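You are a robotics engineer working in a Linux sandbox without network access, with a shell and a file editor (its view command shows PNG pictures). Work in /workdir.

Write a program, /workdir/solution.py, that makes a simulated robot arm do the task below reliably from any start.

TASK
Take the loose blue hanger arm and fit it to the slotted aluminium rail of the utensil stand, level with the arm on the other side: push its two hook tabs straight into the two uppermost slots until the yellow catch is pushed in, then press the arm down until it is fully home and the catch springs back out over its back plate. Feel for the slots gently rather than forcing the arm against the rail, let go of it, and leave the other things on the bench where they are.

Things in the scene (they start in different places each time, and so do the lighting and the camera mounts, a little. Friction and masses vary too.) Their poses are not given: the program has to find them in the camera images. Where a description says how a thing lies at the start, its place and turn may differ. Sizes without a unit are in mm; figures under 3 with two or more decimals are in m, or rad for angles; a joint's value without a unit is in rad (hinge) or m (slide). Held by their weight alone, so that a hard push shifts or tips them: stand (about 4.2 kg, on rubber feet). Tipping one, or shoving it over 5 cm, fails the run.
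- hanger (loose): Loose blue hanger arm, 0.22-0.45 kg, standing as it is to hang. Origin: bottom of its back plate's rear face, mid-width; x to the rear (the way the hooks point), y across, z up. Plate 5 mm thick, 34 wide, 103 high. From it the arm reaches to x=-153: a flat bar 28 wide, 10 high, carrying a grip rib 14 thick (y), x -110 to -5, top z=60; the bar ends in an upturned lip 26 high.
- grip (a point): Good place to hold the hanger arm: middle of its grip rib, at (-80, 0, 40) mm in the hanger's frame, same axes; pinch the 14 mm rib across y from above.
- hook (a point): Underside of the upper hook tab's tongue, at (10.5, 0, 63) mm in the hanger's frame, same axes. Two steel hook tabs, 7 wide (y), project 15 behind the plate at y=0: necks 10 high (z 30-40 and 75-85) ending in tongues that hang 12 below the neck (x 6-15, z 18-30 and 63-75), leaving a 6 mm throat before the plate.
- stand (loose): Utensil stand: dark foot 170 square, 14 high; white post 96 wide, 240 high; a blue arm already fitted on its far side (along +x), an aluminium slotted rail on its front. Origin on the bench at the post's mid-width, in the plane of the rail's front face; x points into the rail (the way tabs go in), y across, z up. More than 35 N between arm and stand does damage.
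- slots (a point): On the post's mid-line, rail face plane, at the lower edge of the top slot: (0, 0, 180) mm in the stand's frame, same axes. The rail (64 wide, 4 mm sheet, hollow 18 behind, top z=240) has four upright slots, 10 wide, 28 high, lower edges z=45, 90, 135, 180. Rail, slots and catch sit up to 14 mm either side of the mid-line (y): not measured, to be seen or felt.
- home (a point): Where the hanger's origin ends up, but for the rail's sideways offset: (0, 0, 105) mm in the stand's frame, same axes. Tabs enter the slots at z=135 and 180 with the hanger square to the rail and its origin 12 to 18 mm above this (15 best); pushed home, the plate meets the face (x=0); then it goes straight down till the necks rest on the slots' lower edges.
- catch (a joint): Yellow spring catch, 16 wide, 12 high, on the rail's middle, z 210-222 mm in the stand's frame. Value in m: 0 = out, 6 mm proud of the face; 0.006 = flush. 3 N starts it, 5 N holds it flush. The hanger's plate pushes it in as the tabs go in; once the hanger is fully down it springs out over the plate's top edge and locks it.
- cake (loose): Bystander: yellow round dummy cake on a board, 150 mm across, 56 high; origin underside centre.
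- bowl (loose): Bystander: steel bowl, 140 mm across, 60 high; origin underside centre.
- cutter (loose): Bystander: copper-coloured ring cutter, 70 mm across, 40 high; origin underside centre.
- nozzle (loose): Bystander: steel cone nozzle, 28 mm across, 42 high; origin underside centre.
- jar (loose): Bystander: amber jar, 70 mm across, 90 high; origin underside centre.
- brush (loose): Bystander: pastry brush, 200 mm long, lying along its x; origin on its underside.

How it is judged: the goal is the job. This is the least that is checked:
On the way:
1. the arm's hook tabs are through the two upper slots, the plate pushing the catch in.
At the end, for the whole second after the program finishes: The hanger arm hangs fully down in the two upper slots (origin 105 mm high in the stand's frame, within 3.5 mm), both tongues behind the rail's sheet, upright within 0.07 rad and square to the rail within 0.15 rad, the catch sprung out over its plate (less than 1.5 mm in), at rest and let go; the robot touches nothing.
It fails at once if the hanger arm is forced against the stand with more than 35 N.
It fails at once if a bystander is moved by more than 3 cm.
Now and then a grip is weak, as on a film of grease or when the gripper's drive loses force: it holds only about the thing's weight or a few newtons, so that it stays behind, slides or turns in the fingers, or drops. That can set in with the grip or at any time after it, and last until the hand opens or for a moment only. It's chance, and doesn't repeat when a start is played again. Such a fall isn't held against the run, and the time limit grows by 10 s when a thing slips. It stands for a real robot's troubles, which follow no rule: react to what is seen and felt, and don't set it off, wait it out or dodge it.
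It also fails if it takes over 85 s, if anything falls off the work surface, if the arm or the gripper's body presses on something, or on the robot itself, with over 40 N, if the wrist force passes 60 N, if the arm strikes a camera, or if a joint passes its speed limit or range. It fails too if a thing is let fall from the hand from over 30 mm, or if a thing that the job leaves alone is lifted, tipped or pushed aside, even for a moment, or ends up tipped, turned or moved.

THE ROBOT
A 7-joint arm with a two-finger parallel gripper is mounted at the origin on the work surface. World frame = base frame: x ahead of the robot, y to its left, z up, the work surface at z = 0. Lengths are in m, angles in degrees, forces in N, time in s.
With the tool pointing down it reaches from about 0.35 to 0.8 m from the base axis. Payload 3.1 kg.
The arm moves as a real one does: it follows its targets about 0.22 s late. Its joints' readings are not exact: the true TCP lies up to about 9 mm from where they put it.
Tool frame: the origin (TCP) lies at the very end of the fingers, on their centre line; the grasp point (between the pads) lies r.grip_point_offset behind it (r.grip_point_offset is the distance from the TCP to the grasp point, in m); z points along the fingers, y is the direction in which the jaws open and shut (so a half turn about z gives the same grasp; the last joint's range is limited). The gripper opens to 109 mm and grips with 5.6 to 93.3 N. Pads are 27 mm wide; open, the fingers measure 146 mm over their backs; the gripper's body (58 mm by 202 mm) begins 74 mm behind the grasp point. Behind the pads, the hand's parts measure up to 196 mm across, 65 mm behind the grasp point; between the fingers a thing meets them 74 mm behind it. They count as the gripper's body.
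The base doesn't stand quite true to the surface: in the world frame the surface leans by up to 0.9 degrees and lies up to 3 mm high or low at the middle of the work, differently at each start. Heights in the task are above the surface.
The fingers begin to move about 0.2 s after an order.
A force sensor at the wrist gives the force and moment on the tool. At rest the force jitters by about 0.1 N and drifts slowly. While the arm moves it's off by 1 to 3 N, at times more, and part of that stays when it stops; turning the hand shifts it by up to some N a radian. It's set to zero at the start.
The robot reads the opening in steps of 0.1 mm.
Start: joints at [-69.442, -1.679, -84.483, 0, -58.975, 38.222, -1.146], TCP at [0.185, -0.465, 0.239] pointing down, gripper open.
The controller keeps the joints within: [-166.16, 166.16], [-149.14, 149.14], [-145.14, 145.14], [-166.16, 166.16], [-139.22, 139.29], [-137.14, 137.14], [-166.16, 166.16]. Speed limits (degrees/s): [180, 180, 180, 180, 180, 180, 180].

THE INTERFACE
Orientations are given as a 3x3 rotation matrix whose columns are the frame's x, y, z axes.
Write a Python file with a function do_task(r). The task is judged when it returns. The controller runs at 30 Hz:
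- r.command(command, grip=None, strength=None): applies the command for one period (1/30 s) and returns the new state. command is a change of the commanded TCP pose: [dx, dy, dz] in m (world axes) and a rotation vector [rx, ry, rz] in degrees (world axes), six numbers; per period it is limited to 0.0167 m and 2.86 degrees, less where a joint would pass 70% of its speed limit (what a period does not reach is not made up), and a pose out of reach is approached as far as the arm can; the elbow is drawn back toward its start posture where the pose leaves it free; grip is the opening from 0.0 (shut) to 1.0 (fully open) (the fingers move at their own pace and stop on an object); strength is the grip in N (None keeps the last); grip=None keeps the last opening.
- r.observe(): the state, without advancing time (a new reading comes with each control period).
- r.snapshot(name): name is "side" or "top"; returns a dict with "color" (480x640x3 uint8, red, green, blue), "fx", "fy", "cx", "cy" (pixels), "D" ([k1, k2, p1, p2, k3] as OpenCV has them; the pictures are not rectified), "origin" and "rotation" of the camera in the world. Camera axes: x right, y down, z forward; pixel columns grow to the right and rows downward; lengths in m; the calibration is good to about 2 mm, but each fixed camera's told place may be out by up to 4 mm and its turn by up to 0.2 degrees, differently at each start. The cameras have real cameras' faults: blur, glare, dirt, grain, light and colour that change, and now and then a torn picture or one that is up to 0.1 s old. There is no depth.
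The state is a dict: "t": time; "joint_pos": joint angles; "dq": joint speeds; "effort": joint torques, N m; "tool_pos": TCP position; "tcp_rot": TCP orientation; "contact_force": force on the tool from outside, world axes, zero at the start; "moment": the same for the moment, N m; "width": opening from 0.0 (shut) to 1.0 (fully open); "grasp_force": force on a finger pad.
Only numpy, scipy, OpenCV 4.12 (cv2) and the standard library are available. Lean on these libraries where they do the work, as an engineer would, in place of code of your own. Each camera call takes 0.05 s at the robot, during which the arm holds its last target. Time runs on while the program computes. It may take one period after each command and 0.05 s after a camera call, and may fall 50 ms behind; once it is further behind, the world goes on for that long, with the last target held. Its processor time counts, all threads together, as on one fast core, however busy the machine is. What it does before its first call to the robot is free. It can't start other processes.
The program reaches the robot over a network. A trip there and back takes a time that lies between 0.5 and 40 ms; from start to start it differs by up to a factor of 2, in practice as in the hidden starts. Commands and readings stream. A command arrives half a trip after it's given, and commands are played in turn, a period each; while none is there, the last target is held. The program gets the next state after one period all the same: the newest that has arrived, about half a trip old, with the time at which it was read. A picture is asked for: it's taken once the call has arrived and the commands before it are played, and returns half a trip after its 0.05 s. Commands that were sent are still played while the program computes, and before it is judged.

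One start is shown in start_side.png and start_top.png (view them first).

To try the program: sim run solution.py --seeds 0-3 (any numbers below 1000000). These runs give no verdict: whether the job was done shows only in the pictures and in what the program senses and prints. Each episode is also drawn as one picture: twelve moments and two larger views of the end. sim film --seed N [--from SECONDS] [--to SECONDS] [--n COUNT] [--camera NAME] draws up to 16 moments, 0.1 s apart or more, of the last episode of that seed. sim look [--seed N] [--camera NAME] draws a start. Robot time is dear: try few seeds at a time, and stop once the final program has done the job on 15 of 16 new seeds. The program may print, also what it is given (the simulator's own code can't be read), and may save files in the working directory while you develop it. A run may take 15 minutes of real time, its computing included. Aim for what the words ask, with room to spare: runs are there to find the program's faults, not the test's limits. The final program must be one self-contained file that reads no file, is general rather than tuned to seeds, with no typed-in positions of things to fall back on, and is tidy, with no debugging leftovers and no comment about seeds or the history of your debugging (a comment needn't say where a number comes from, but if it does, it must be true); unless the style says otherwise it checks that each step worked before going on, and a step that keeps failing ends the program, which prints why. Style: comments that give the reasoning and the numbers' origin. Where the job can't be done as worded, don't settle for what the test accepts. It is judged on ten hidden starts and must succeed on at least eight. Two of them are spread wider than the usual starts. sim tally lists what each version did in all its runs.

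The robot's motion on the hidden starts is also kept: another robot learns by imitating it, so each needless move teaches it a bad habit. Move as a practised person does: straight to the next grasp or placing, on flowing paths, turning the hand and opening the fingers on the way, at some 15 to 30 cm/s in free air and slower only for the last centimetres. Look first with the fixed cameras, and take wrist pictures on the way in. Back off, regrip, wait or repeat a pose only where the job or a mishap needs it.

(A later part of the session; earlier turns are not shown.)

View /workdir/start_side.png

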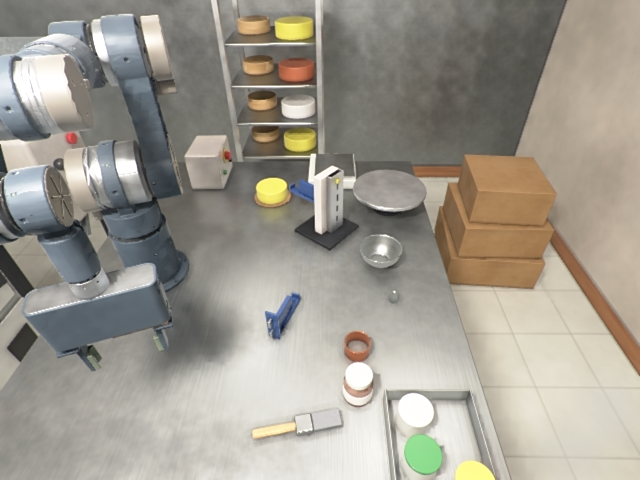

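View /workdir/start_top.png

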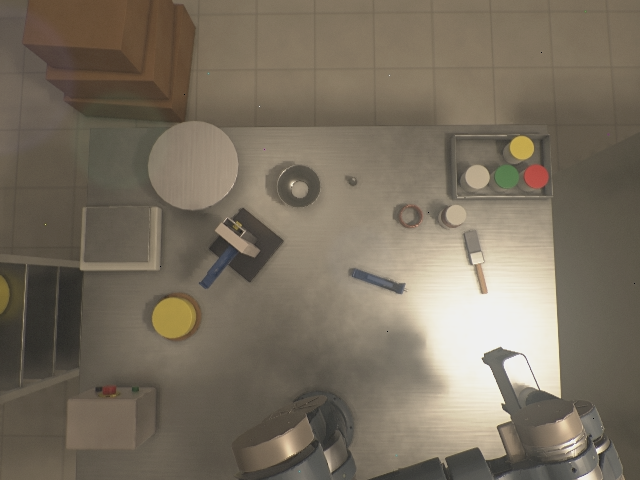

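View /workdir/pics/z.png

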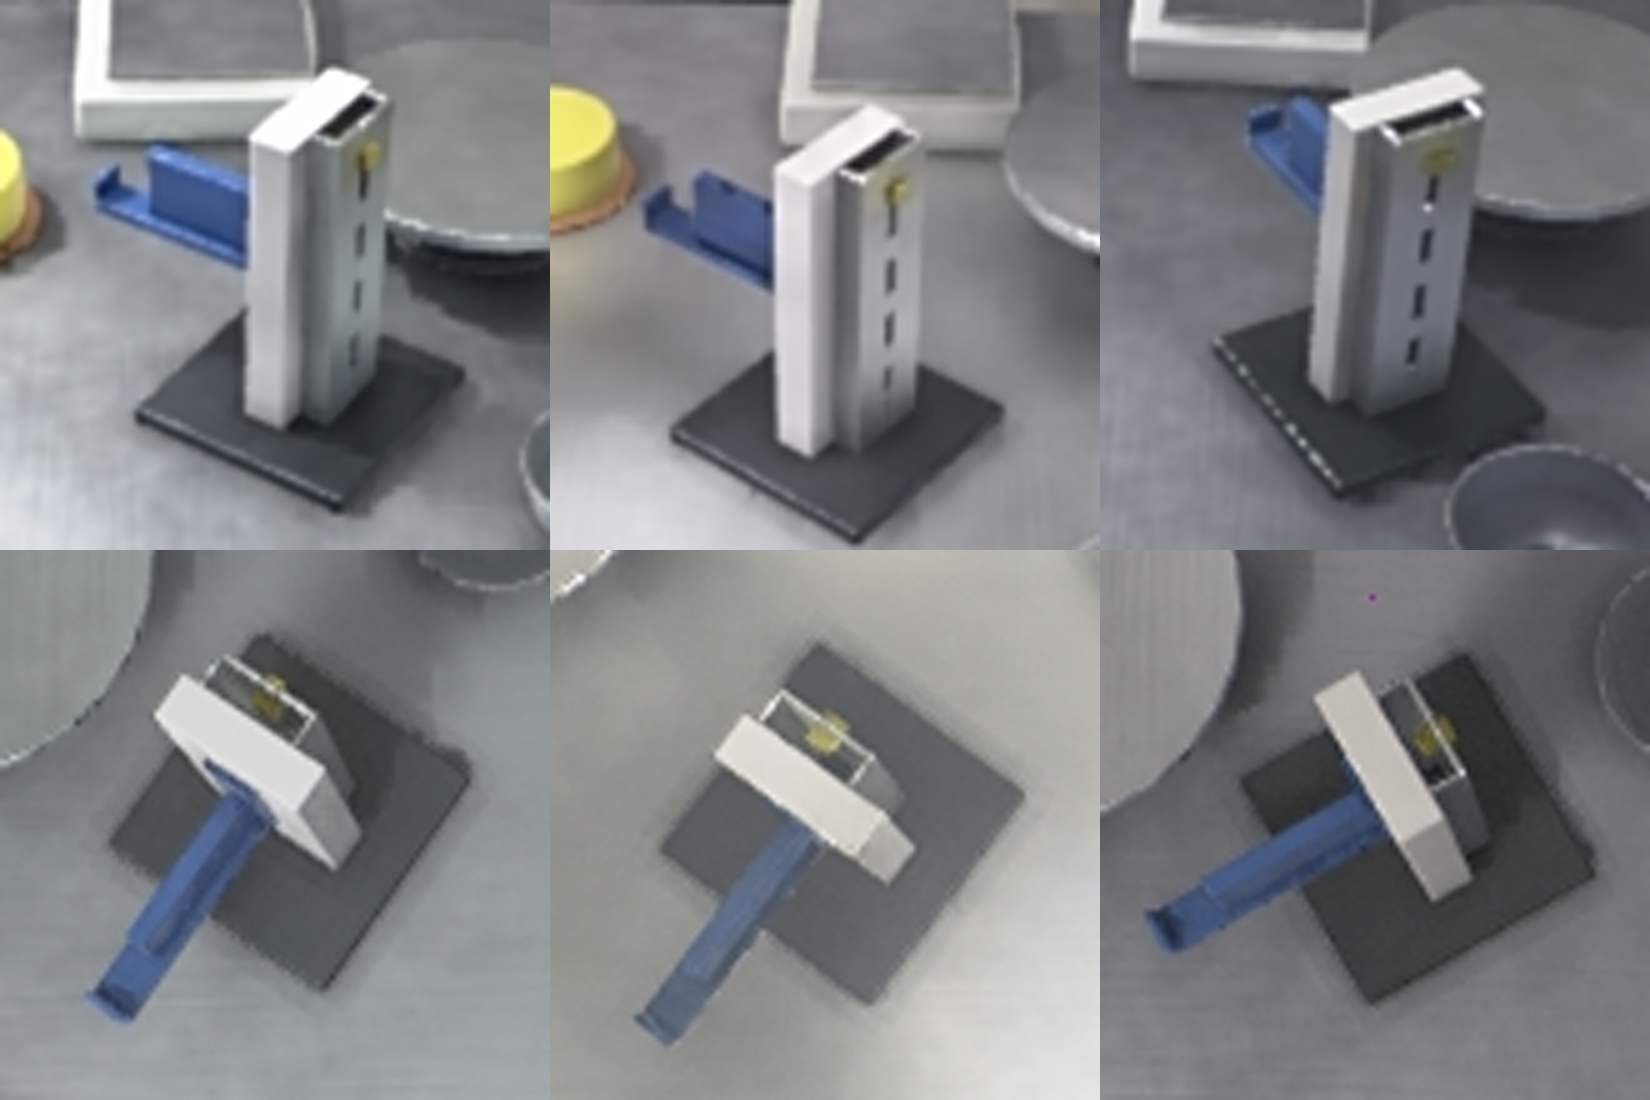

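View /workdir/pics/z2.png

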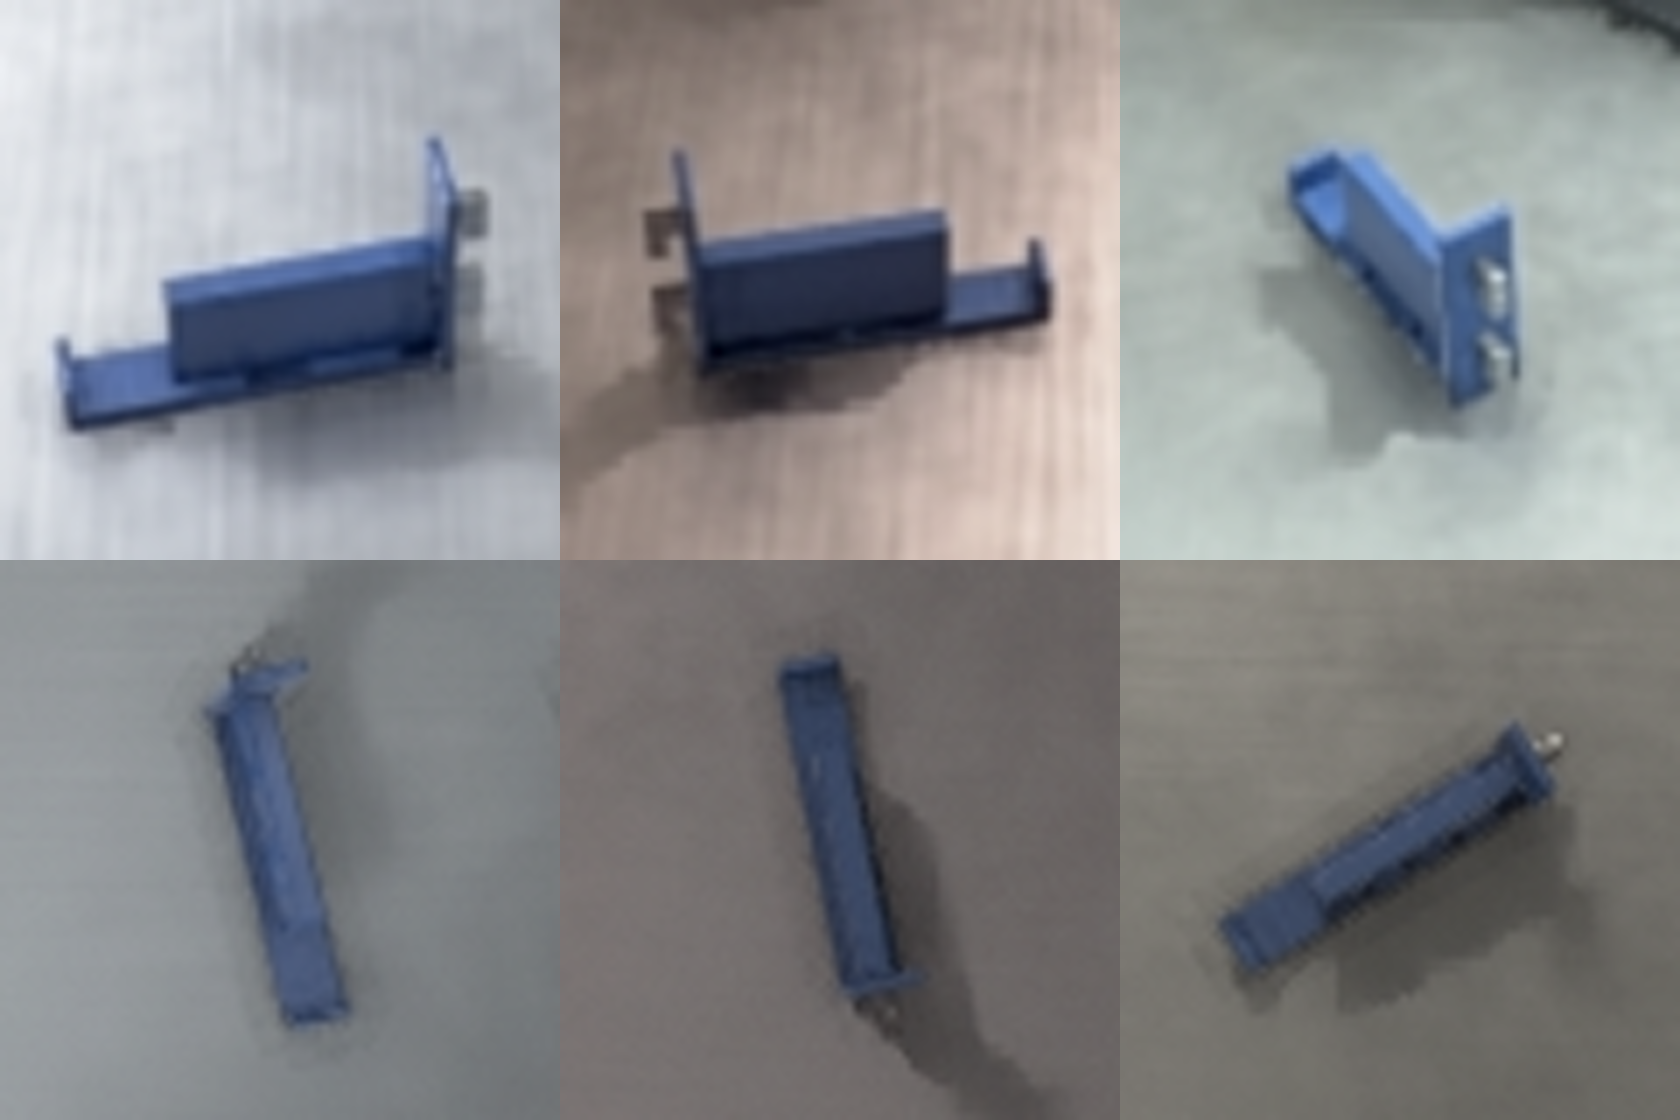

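```bash
cd /workdir; cat > v2.py <<'E'
import pickle,numpy as np,cv2
np.set_printoptions(precision=3,suppress=True,linewidth=150)
D=[pickle.load(open(f'data/s{i}.pkl','rb')) for i in range(12)]
for d in D: print(d['s']['joint_pos'],d['s']['tool_pos'],[ [round(float(x['color'].mean()),1) for x in d[n]] for n in ('side','top')], [round(float(np.abs(d[n][0]['color'].astype(float)-d[n][1]['color']).mean()),1) for n in ('side','top')])
def blue(d,n):
    im=np.median([x['color'] for x in d[n]],0).astype(np.float32)
    im=cv2.GaussianBlur(im,(0,0),.7)
    L=np.log(im+10); b=L[...,2]-L[...,0]
    b-=np.median(b[150:350,200:450])
    return np.clip(b*300+40,0,255).astype(np.uint8)
for n,(y0,y1,x0,x1) in (('top',(90,480,110,580)),('side',(130,410,0,470))):
    ims=[blue(d,n)[y0:y1,x0:x1] for d in D]
    cv2.imwrite(f'pics/all_{n}.png',np.vstack([np.hstack(ims[i:i+4]) for i in range(0,12,4)]))
E
python3 v2.py
```

View /workdir/pics/all_top.png

View /workdir/pics/all_side.png

```text
[-69.441  -1.265 -85.159   0.081 -59.113  38.225  -1.144] [ 0.183 -0.458  0.229] [[88.4, 85.1, 87.3], [102.4, 102.4, 102.4]] [3.3, 1.2]
[-69.448  -1.262 -85.16    0.073 -59.105  38.227  -1.146] [ 0.183 -0.458  0.229] [[156.6, 158.0, 157.7], [123.0, 123.0, 123.0]] [4.8, 1.1]
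[-69.437  -1.264 -85.16    0.082 -59.114  38.229  -1.146] [ 0.183 -0.458  0.229] [[104.0, 104.0, 103.9], [92.0, 91.6, 92.1]] [0.5, 4.9]
[-69.435  -1.259 -85.16    0.086 -59.102  38.225  -1.145] [ 0.183 -0.458  0.229] [[123.4, 122.6, 122.6], [94.4, 94.6, 94.4]] [1.2, 1.7]
[-69.447  -1.248 -84.486   0.078 -59.123  38.235  -1.148] [ 0.185 -0.462  0.235] [[73.3, 70.3, 69.0], [102.3, 102.2, 102.8]] [4.7, 5.2]
[-69.439  -1.267 -85.161   0.079 -59.114  38.227  -1.148] [ 0.183 -0.458  0.229] [[147.2, 141.0, 135.9], [120.3, 120.3, 120.3]] [6.3, 1.1]
[-69.448  -1.252 -84.487   0.077 -59.121  38.238  -1.146] [ 0.185 -0.462  0.235] [[82.5, 79.3, 77.4], [101.8, 102.1, 101.4]] [7.1, 6.5]
[-69.437  -1.252 -84.487   0.085 -59.121  38.236  -1.146] [ 0.185 -0.462  0.235] [[165.8, 166.1, 162.3], [97.7, 97.9, 97.8]] [4.1, 1.4]
[-69.445  -1.261 -85.162   0.077 -59.103  38.227  -1.145] [ 0.183 -0.458  0.229] [[149.2, 151.3, 165.5], [88.7, 88.5, 89.3]] [2.2, 6.4]
[-69.447  -1.261 -85.158   0.076 -59.105  38.225  -1.146] [ 0.183 -0.458  0.229] [[107.7, 103.5, 103.7], [140.9, 140.8, 140.8]] [4.2, 7.3]
[-69.446  -1.251 -84.487   0.079 -59.12   38.236  -1.147] [ 0.185 -0.462  0.235] [[126.4, 129.6, 127.2], [105.8, 105.7, 105.8]] [13.2, 1.7]
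[-69.44   -1.257 -85.161   0.078 -59.107  38.224  -1.146] [ 0.183 -0.458  0.229] [[153.9, 141.8, 159.7], [163.2, 174.0, 162.1]] [32.7, 28.2]
```

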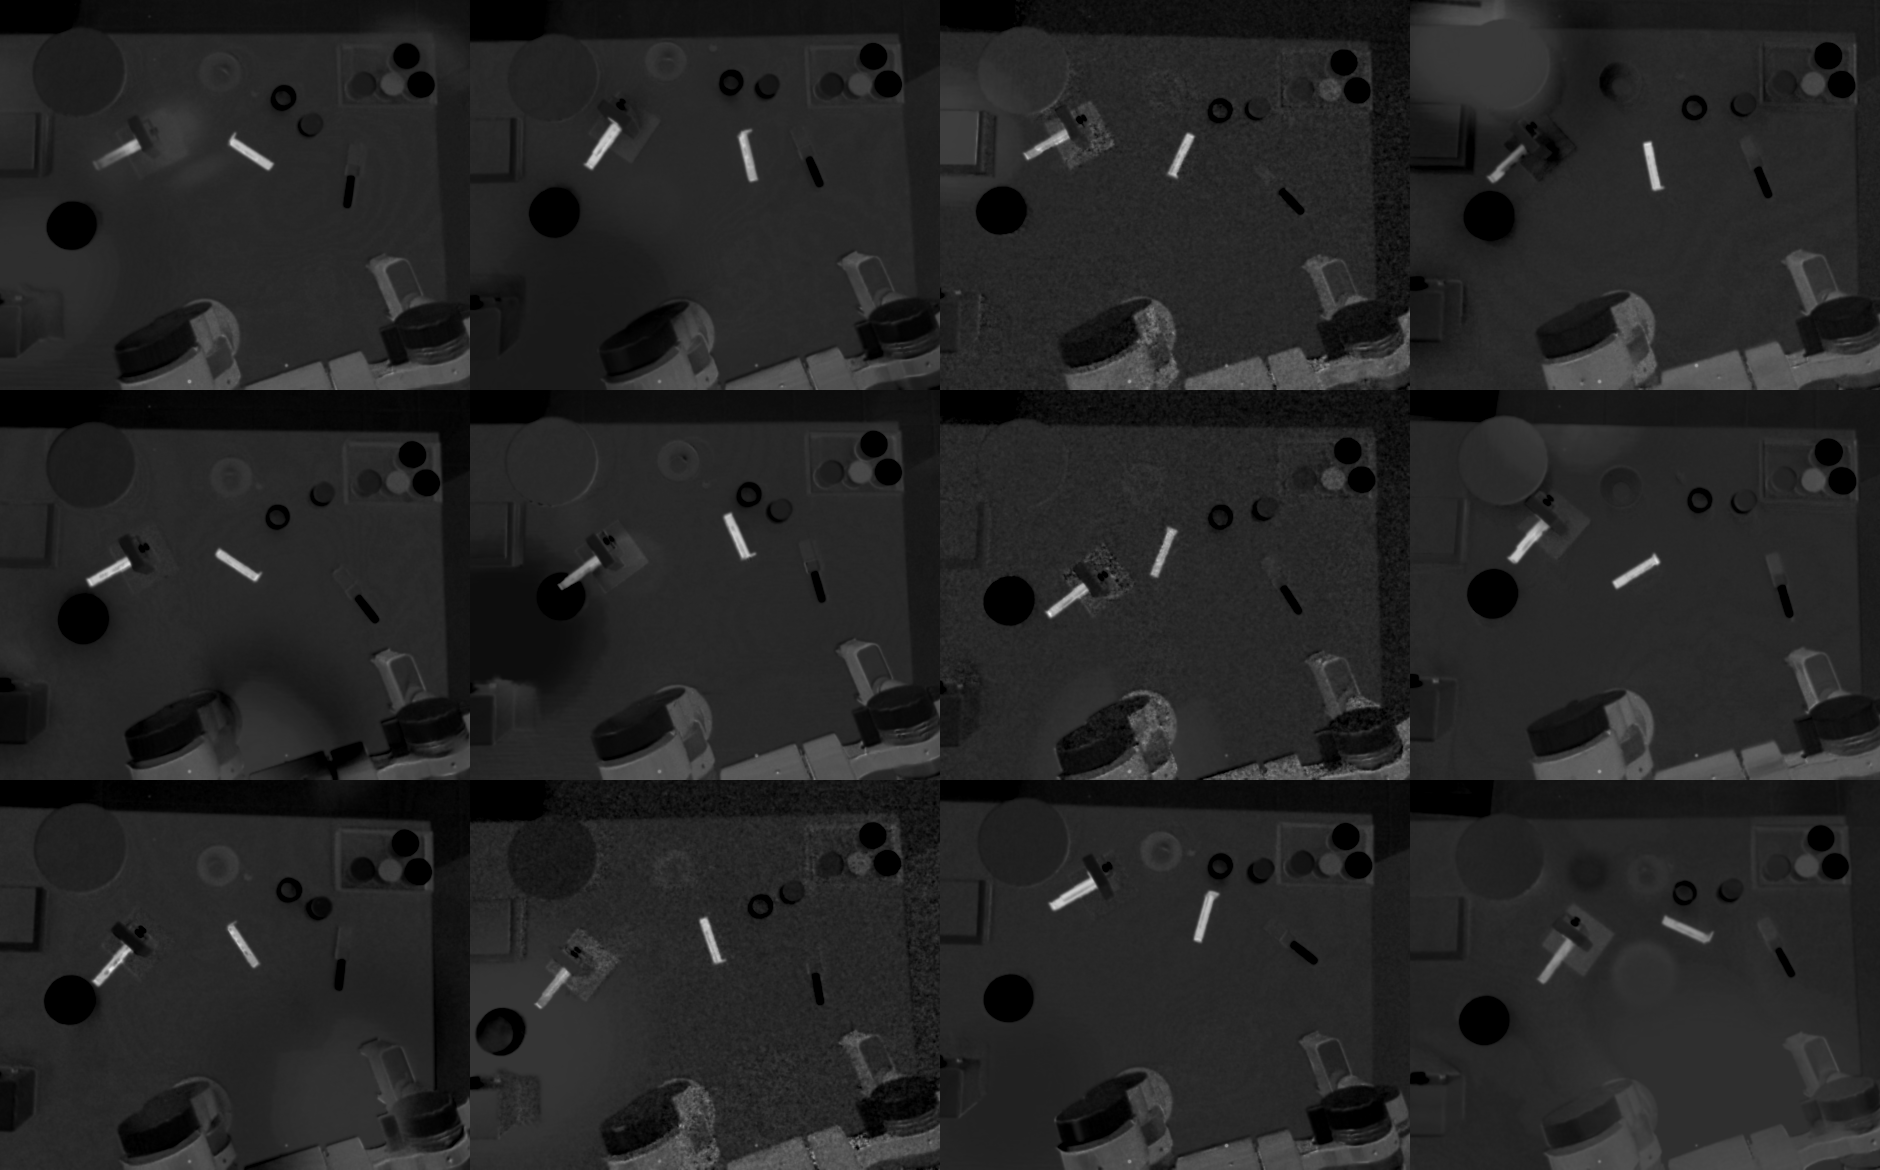

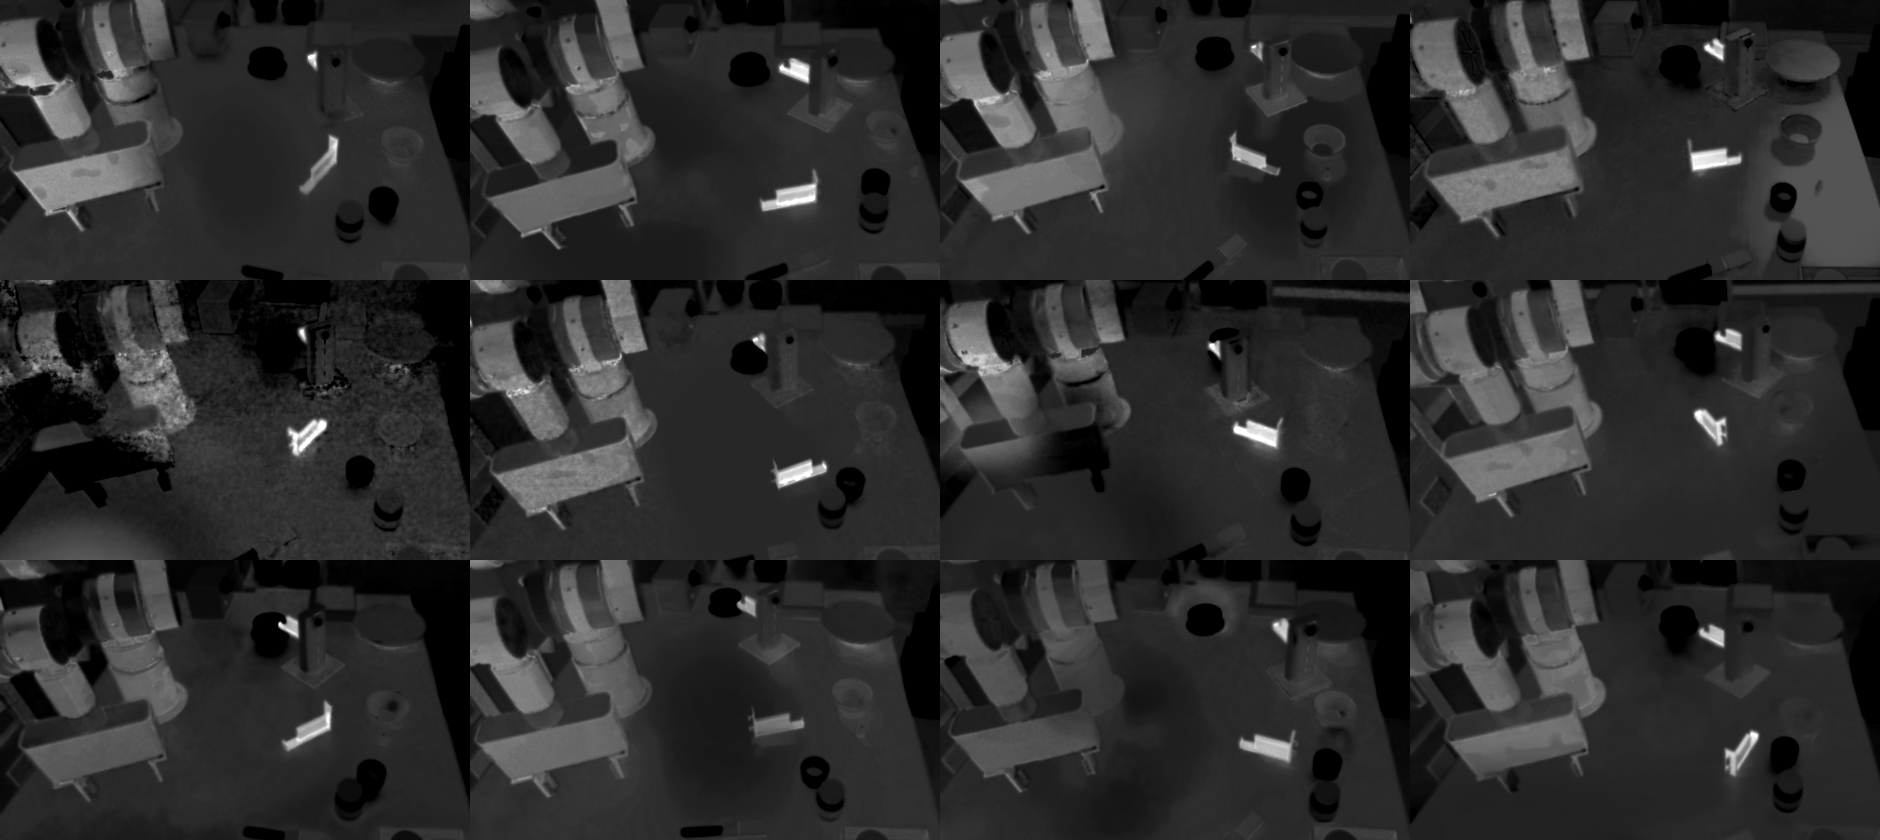

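```bash
cd /workdir; cat > vis.py <<'E'
import itertools

import cv2
import numpy as np
from scipy.interpolate import BSpline
from scipy.spatial.transform import Rotation

cv2.setNumThreads(1)  # all threads' time is charged, so more of them gain nothing

MM = 1e-3
UP = np.array([0.0, 0.0, 1.0])


class Failure(Exception):
    """A step failed for good; the text says why."""


def pose(position=(0, 0, 0), rotvec=(0, 0, 0)):
    T = np.eye(4)
    T[:3, :3] = Rotation.from_rotvec(rotvec).as_matrix()
    T[:3, 3] = position
    return T


def apply(T, points):
    return np.asarray(points) @ T[:3, :3].T + T[:3, 3]


def heading(T):
    return np.arctan2(T[1, 0], T[0, 0])


inv = np.linalg.inv


class Shape:
    """Boxes (x0, x1, y0, y1, z0, z1 in mm) with points spread along their edges."""

    def __init__(self, boxes, marks=(), sliding=0):
        spans = np.array(list(boxes) + list(marks), float).reshape(-1, 3, 2) * MM
        self.solids = spans[:len(boxes)]
        slides = np.arange(len(spans)) >= len(spans) - sliding
        self.solid_slides = slides[:len(boxes)]
        points, along, owner = [], [], []
        for k, span in enumerate(spans):
            for a in range(3):
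                b, c = (a + 1) % 3, (a + 2) % 3
                count = int(np.ptp(span[a]) / (4 * MM))
                if count < 2:
                    continue
                for u, v in itertools.product(set(span[b]), set(span[c])):
                    p = np.zeros((count, 3))
                    p[:, a], p[:, b], p[:, c] = np.linspace(*span[a], count + 2)[1:-1], u, v
                    if k < len(boxes):
                        # A real outer edge has material in just one of the four quadrants round it.
                        filled = sum(self.contains(p + 0.3 * MM * (i * np.eye(3)[b] + j * np.eye(3)[c]))
                                     for i in (-1, 1) for j in (-1, 1))
                        p = p[filled == 1]
                    points += list(p)
                    along += [np.eye(3)[a]] * len(p)
                    owner += [k] * len(p)
        self.points, self.along, self.owner = np.array(points), np.array(along), np.array(owner)
        self.slides = slides[owner]

    def contains(self, p):
        p = p[:, None]
        return ((p > self.solids[..., 0]) & (p < self.solids[..., 1])).all(2).any(1)

    def hides(self, points, eye, slide=0.0):
        """Which points the boxes hide from the eye (slab test, all in the shape's frame)."""
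        solids = self.solids + np.array([0.2, -0.2]) * MM
        solids[self.solid_slides, 1] += slide
        ray = (eye - points + 1e-12).T[:, None]
        t0 = (solids[..., 0].T[..., None] - points.T[:, None]) / ray
        t1 = (solids[..., 1].T[..., None] - points.T[:, None]) / ray
        enter, leave = np.minimum(t0, t1).max(0), np.maximum(t0, t1).min(0)
        return ((enter < leave) & (leave > 0)).any(0)


ARM = [(-5, 0, -17, 17, 0, 103), (-153, -5, -14, 14, 0, 10), (-110, -5, -7, 7, 10, 60), (-153, -148, -14, 14, 10, 26)]
HANGER = Shape(ARM)
def make_stand(foot=15, back=52, front=22, armx=52, armz=105, footz=0):
    return Shape([(foot - 85, foot + 85, -85, 85, footz, 14), (front, back, -48, 48, 14, 240)]
              + [(armx - x1, armx - x0, y0, y1, z0 + armz, z1 + armz) for x0, x1, y0, y1, z0, z1 in ARM]
              + [(0, front, -32, 32, 14, 240), (-6, 0, -8, 8, 210, 222)],
              marks=[(0, 0, -5, 5, z, z + 28) for z in (45, 90, 135, 180)], sliding=6)
STAND = make_stand()


class View:
    def __init__(self, shots):
        s = shots[0]
        self.K = np.array([[s["fx"], 0, s["cx"]], [0, s["fy"], s["cy"]], [0, 0, 1]])
        self.D, self.eye, self.R = (np.array(s[k], float) for k in ("D", "origin", "rotation"))
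        a, b, c = (x["color"] for x in shots)
        median = np.maximum(np.minimum(a, b), np.minimum(np.maximum(a, b), c))
        self.image = cv2.GaussianBlur(median.astype(np.float32), (0, 0), 0.5)
        blue = np.log((self.image[..., 2] + 10) / (self.image[..., 0] + 10))
        self.blue = blue - np.median(blue[::4, ::4])

    def project(self, points):
        local = (points - self.eye) @ self.R
        return cv2.projectPoints(local, np.zeros(3), np.zeros(3), self.K, self.D)[0][:, 0]

    def on_plane(self, pixels, z):
        xy = cv2.undistortPoints(np.asarray(pixels, float).reshape(-1, 1, 2), self.K, self.D)[:, 0]
        rays = np.c_[xy, np.ones(len(xy))] @ self.R.T
        return self.eye + rays * ((z - self.eye[2]) / rays[:, 2:])

    def pixel_rates(self, points):
        """d(pixel)/d(world point), pinhole part only: good enough for a Jacobian."""
        local = (points - self.eye) @ self.R
        rows = self.R.T[:2] - (local[:, :2] / local[:, 2:])[..., None] * self.R.T[2]
        return rows * (self.K[0, 0] / local[:, 2])[:, None, None]

    def nearest_edges(self, pixels, normals, reach):
        steps = np.arange(-reach - 1, reach + 1.01, 0.5)
        grid = (pixels[:, None] + steps[:, None] * normals[:, None]).astype(np.float32)
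        side = (normals[:, ::-1] * [1, -1])[:, None].astype(np.float32)
        profile = sum(cv2.remap(self.image, grid + k * side, None, cv2.INTER_CUBIC) for k in (-0.7, 0.7)) / 2
        slope = profile[:, 2:] - profile[:, :-2]
        grey = slope.mean(2)
        tint = slope[..., 2] - slope[..., 0]
        strength = np.hypot(grey, tint) / (profile.mean((1, 2))[:, None] + 20)
        mid, before, after = strength[:, 1:-1], strength[:, :-2], strength[:, 2:]
        places = steps[2:-2]
        merit = np.where((mid >= before) & (mid > after), np.sqrt(mid), 0) * np.exp(-(places / reach) ** 2)
        at = np.arange(len(pixels)), merit.argmax(1)
        shift = 0.25 * (after[at] - before[at]) / np.maximum(2 * mid[at] - before[at] - after[at], 1e-6)
        return places[at[1]] + np.clip(shift, -0.25, 0.25), np.minimum(mid[at] / 0.15, 1) * (merit[at] > 0)


def fit(shape, T, views, spread, reaches, slide=0.0, camera_px=1.0, dbg=None):
    T0 = T
    sigma = np.r_[spread, 10 * MM, [camera_px] * 2 * len(views)]
    p = np.zeros(len(sigma))
    p[6] = slide
    for reach in reaches:
        T = T0 @ pose(p[:3], p[3:6])
        rows, misses, weights = [], [], []
        if dbg is not None: dbg.clear()
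        for k, view in enumerate(views):
            local = shape.points + np.outer(shape.slides, [0, p[6], 0])
            seen = ~shape.hides(local, apply(inv(T), view.eye), p[6])
            local = local[seen]
            world = apply(T, local)
            rates = view.pixel_rates(world) @ T[:3, :3]
            tangents = np.einsum("nij,nj->ni", rates, shape.along[seen])
            length = np.linalg.norm(tangents, axis=1)
            normals = tangents[:, ::-1] * [1, -1] / length[:, None]
            pixels = view.project(world) + p[7 + 2 * k:9 + 2 * k]
            miss, weight = view.nearest_edges(pixels, normals, reach)
            J = np.zeros((len(local), len(p)))
            J[:, :3] = np.einsum("ni,nij->nj", normals, rates)
            J[:, 3:6] = np.cross(local, J[:, :3])
            J[:, 6] = J[:, 1] * shape.slides[seen]
            J[:, 7 + 2 * k:9 + 2 * k] = normals
            rows.append(J); misses.append(miss); weights.append(np.c_[weight, np.minimum(length * 4 * MM, 1)])
            if dbg is not None: dbg.append((pixels, normals, miss, weight, shape.owner[seen], J, local))
        J, miss, (weight, size) = np.vstack(rows), np.concatenate(misses), np.vstack(weights).T
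        step = np.zeros(len(p))
        for _ in range(4):
            w = weight * size / (1 + ((miss - J @ step) / (0.25 * reach)) ** 2)
            step = np.linalg.solve((J.T * w) @ J + np.diag(sigma ** -2.0), (J.T * w) @ miss - p / sigma ** 2)
        p += step
    score = np.average(weight * np.exp(-((miss - J @ step) / 0.7) ** 2), weights=size)
    return score, T0 @ pose(p[:3], p[3:6]), p[6], p[7:].reshape(-1, 2)


def blue_patches(view):
    blue = cv2.morphologyEx(cv2.GaussianBlur(np.maximum(view.blue, 0), (0, 0), 1), cv2.MORPH_TOPHAT, np.ones((31, 31)))
    count, labels, stats, _ = cv2.connectedComponentsWithStats((blue > 0.17).astype(np.uint8))
    out = []
    for k in range(1, count):
        if 150 < stats[k, cv2.CC_STAT_AREA] < 2500:
            v, u = np.nonzero(labels == k)
            level = np.percentile(blue[v, u], 80)
            out.append((level, np.c_[u, v][blue[v, u] > 0.45 * level]))
    return [p for _, p in sorted(out, key=lambda x: -x[0])]


def ends(view, patch, z):
    xy = view.on_plane(patch, z)[:, :2]
    centre = xy.mean(0)
    axis = np.linalg.svd(xy - centre, full_matrices=False)[2][0]
    s = (xy - centre) @ axis
    if not 0.09 < np.ptp(s) < 0.22: return []
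    a, b = centre + axis * s.min(), centre + axis * s.max()
    return [(a, np.arctan2(axis[1], axis[0])), (b, np.arctan2(-axis[1], -axis[0]))]

ON_BENCH = [0.03, 0.03, 0.003, 0.008, 0.008, 0.2]
def find(shape, views, tip_x, z):
    top = views[0]
    guesses = [pose([*tip, 0], UP * (yaw + np.pi * (tip_x > 0))) @ pose([-tip_x, 0, 0]) for patch in blue_patches(top)[:3] for tip, yaw in ends(top, patch, z)]
    res = sorted([fit(shape, T, views, ON_BENCH, (7, 5, 3, 2)) for T in guesses], key=lambda x: -x[0])
    return res
E
cat > t1.py <<'E'
from vis import *
import pickle,time,sys
np.set_printoptions(precision=2,suppress=True,linewidth=170)
def draw(v,d,h=55,s=4):
    px=d[0]; c=((px.max(0)+px.min(0))/2).astype(int)
    im=cv2.resize(np.clip(v.image[c[1]-h:c[1]+h,c[0]-h:c[0]+h,::-1],0,255).astype(np.uint8),None,fx=s,fy=s,interpolation=cv2.INTER_CUBIC)
    for p,m in zip(px,d[2]): cv2.circle(im,tuple(np.round((p-c+h+.5)*s-.5).astype(int)),1,(0,255,0) if abs(m)<.5 else (0,0,255),-1)
    return im
if __name__=='__main__':
  ims=[]
  for i in range(12):
    d=pickle.load(open(f'data/s{i}.pkl','rb')); t=time.process_time()
    V=[View(d['top']),View(d['side'])]
    row=[]
    for sh,tx,z in((HANGER,-.153,.025),(STAND,.205,.125)):
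        res=find(sh,V,tx,z); dbg=[]
        T=res[0][1]
        s,T,sl,cs=fit(sh,pose([*T[:2,3],0],UP*heading(T)),V,ON_BENCH,(4,3,2,2,1.5),res[0][2],dbg=dbg)
        print(i,np.array([r[0] for r in res]),round(s,2),T[:3,3]*1e3,Rotation.from_matrix(T[:3,:3]).as_euler('zyx',degrees=True),round(sl*1e3,1),cs.ravel())
        row+=[draw(v,x) for v,x in zip(V,dbg)]
    ims.append(np.hstack(row)); print(time.process_time()-t)
  cv2.imwrite('pics/fit.png',np.vstack(ims[:4]))
E
OMP_NUM_THREADS=1 python3 t1.py
```

View /workdir/pics/fit.png

```text
0 [0.65 0.5  0.37 0.31] 0.65 [596.33 -82.32   0.02] [56.2  -0.09  0.06] 0.0 [ 0.17 -0.5  -0.5  -0.13]
0 [0.34 0.17 0.16 0.13] 0.36 [619.95 109.05   0.49] [118.07   0.29   0.11] -0.6 [ 0.42 -0.5  -0.83 -0.35]
0.19776204600000002
1 [0.67 0.4  0.37 0.34] 0.68 [ 615.24 -211.05   -2.71] [11.18  0.35  0.1 ] 0.0 [-1.09  1.01  0.77  1.05]
1 [0.61 0.22 0.13 0.11] 0.61 [677.05 147.02  -3.97] [144.36   0.78   0.03] -4.9 [-0.53  1.27  1.04  1.28]
0.183654231
2 [0.56 0.46 0.44 0.36 0.12 0.11] 0.63 [482.16 -84.89   0.41] [155.31  -0.08   0.  ] 0.0 [ 0.53 -0.09 -0.04 -0.37]
2 [0.57 0.18 0.17 0.17 0.1  0.07] 0.58 [635.8  176.76  -1.78] [120.01  -0.22   0.39] 4.5 [ 1.24  0.19  0.41 -0.77]
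0.23551070100000004
3 [0.69 0.49 0.37 0.29] 0.7 [ 423.18 -108.33   -2.96] [-167.27   -0.26    0.07] 0.0 [0.15 0.1  0.09 0.62]
3 [0.5  0.18 0.17 0.16] 0.51 [581.57 244.43  -3.33] [134.13  -0.57   0.03] -8.6 [0.38 0.12 0.5  0.37]
0.1821711800000001
4 [0.68 0.54 0.48 0.37] 0.71 [ 454.1  -143.71   -1.26] [-122.45   -0.14   -0.3 ] 0.0 [ 0.14 -0.26 -0.26  0.4 ]
4 [0.52 0.21 0.21 0.19] 0.54 [529.58 184.77  -0.88] [119.01   0.51   0.06] 3.3 [ 0.33 -0.24 -0.56 -0.11]
0.1838835510000001
5 [0.54 0.39 0.36 0.36] 0.59 [ 495.8  -225.2    -1.46] [-157.42    0.07   -0.03] 0.0 [ 0.38 -0.11 -0.06  0.16]
5 [0.57 0.2  0.12 0.08] 0.56 [528.18 176.48  -1.37] [125.3    0.07   0.69] -11.2 [ 0.34  0.35  0.19 -0.56]
0.18066504000000005
6 [0.69 0.53 0.42 0.37] 0.7 [600.39 -84.6    0.8 ] [-21.52   0.29   0.2 ] 0.0 [ 0.55  0.7   0.66 -0.58]
6 [0.52 0.26 0.22 0.2 ] 0.58 [467.74 119.91  -1.05] [127.97   0.53   0.24] 12.8 [ 1.68  0.57  0.72 -1.12]
0.18099763000000002
7 [0.68 0.48 0.36 0.32] 0.69 [ 505.87 -104.8     0.58] [-57.44  -0.06   0.05] 0.0 [ 0.24 -0.46 -0.4  -0.16]
7 [0.52 0.22 0.16 0.15] 0.53 [642.57 193.73   3.11] [140.84  -0.4    0.33] -9.8 [ 0.03 -0.51 -0.39 -0.93]
0.1767509570000001
8 [0.65 0.5  0.41 0.37] 0.67 [576.55 -90.51  -0.24] [34.7   0.16  0.21] 0.0 [-0.02  0.01 -0.06  0.03]
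8 [0.56 0.19 0.15 0.12] 0.57 [543.56 174.1   -3.62] [139.93   0.2    0.14] 10.2 [ 0.62  0.13 -0.2  -0.17]
0.17886361899999992
9 [0.66 0.46 0.36 0.3 ] 0.66 [ 459.84 -128.78   -1.1 ] [-163.45   -0.05   -0.45] 0.0 [ 0.47 -1.48 -1.26  0.03]
9 [0.33 0.17 0.14 0.13] 0.33 [520.96 261.58  -0.88] [139.35   0.6   -0.2 ] 2.2 [-0.06 -0.31 -0.86  0.44]
0.17316430699999996
10 [0.63 0.43 0.4  0.31] 0.65 [ 654.33 -208.08   -0.42] [-14.85   0.27   0.05] 0.0 [ 0.54 -0.58 -0.51 -0.18]
10 [0.64 0.16 0.16 0.14] 0.65 [699.52 104.18   0.81] [121.34   0.52   0.28] 1.3 [ 0.33 -0.52 -0.8  -0.58]
0.1785045489999999
11 [0.62 0.37 0.34 0.34] 0.64 [ 537.15 -270.52   -0.47] [-115.1     0.03   -0.12] 0.0 [0.33 0.99 0.83 0.07]
11 [0.59 0.15 0.15 0.15] 0.59 [568.71 117.91  -1.06] [143.07  -0.23  -0.26] -7.0 [0.24 0.84 1.02 0.02]
0.1680274650000002
```

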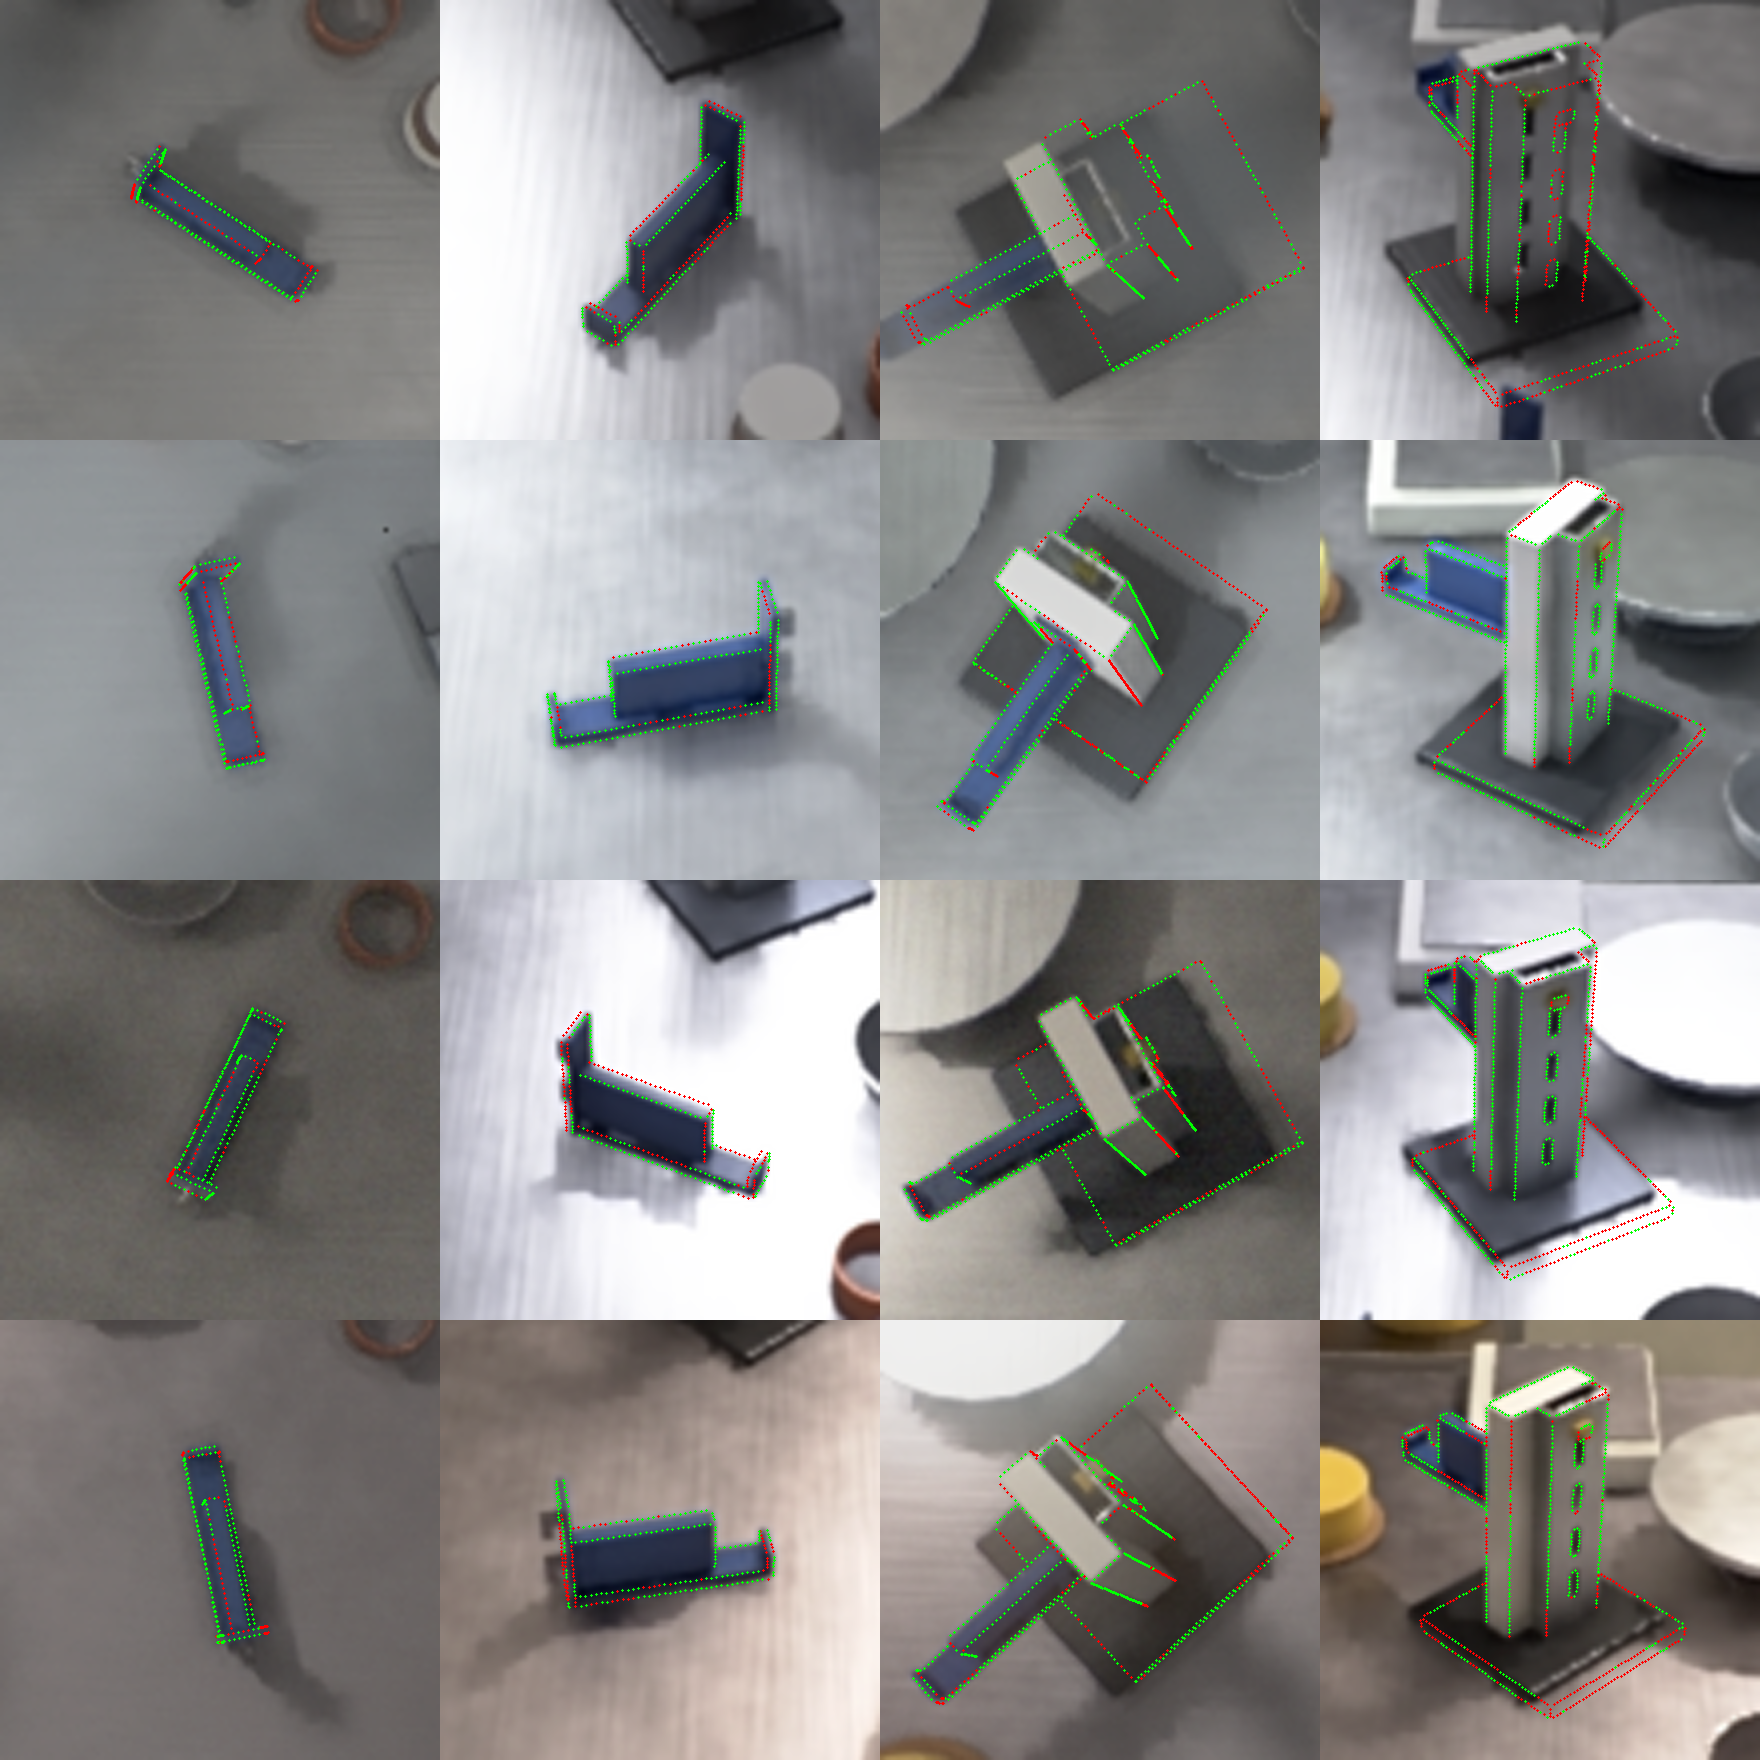

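```bash
cd /workdir; cat > t2.py <<'E'
from vis import *
import pickle,vis
P=dict(foot=31, back=52, front=22, armx=52, armz=105, footz=0)
S=[]
for i in (1,2,3,4,5,6,7,8,10,11):
    d=pickle.load(open(f'data/s{i}.pkl','rb')); V=[View(d['top']),View(d['side'])]
    r=find(make_stand(**P),V,.205,.125)[0]; S.append((V,r[1],r[2]))
def sc(P):
    sh=make_stand(**P); return np.mean([fit(sh,T,V,ON_BENCH,(3,2,2,1.5),sl)[0] for V,T,sl in S])
for k in P:
    r={v:round(sc({**P,k:v,**({'armx':v} if k=='back' else {})}),4) for v in P[k]+np.array([-4,-2,-1,0,1,2,3,4])}
    print(k,{int(a):float(b) for a,b in r.items()})
    if k=='foot': P[k]=max(r,key=r.get)
E
OMP_NUM_THREADS=1 python3 t2.py
```

```text
foot {27: 0.5968, 29: 0.6039, 30: 0.6113, 31: 0.6177, 32: 0.6255, 33: 0.6365, 34: 0.6548, 35: 0.6693}
back {48: 0.6322, 50: 0.6616, 51: 0.6706, 52: 0.6693, 53: 0.6589, 54: 0.6421, 55: 0.6252, 56: 0.6128}
front {18: 0.64, 20: 0.6584, 21: 0.6658, 22: 0.6693, 23: 0.6667, 24: 0.6582, 25: 0.6471, 26: 0.6372}
armx {48: 0.6715, 50: 0.6746, 51: 0.6739, 52: 0.6693, 53: 0.6641, 54: 0.6583, 55: 0.6545, 56: 0.6518}
armz {101: 0.6691, 103: 0.6718, 104: 0.6712, 105: 0.6693, 106: 0.6663, 107: 0.6609, 108: 0.6549, 109: 0.6484}
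footz {-4: 0.6379, -2: 0.6535, -1: 0.6625, 0: 0.6693, 1: 0.6744, 2: 0.6795, 3: 0.684, 4: 0.6759}
```

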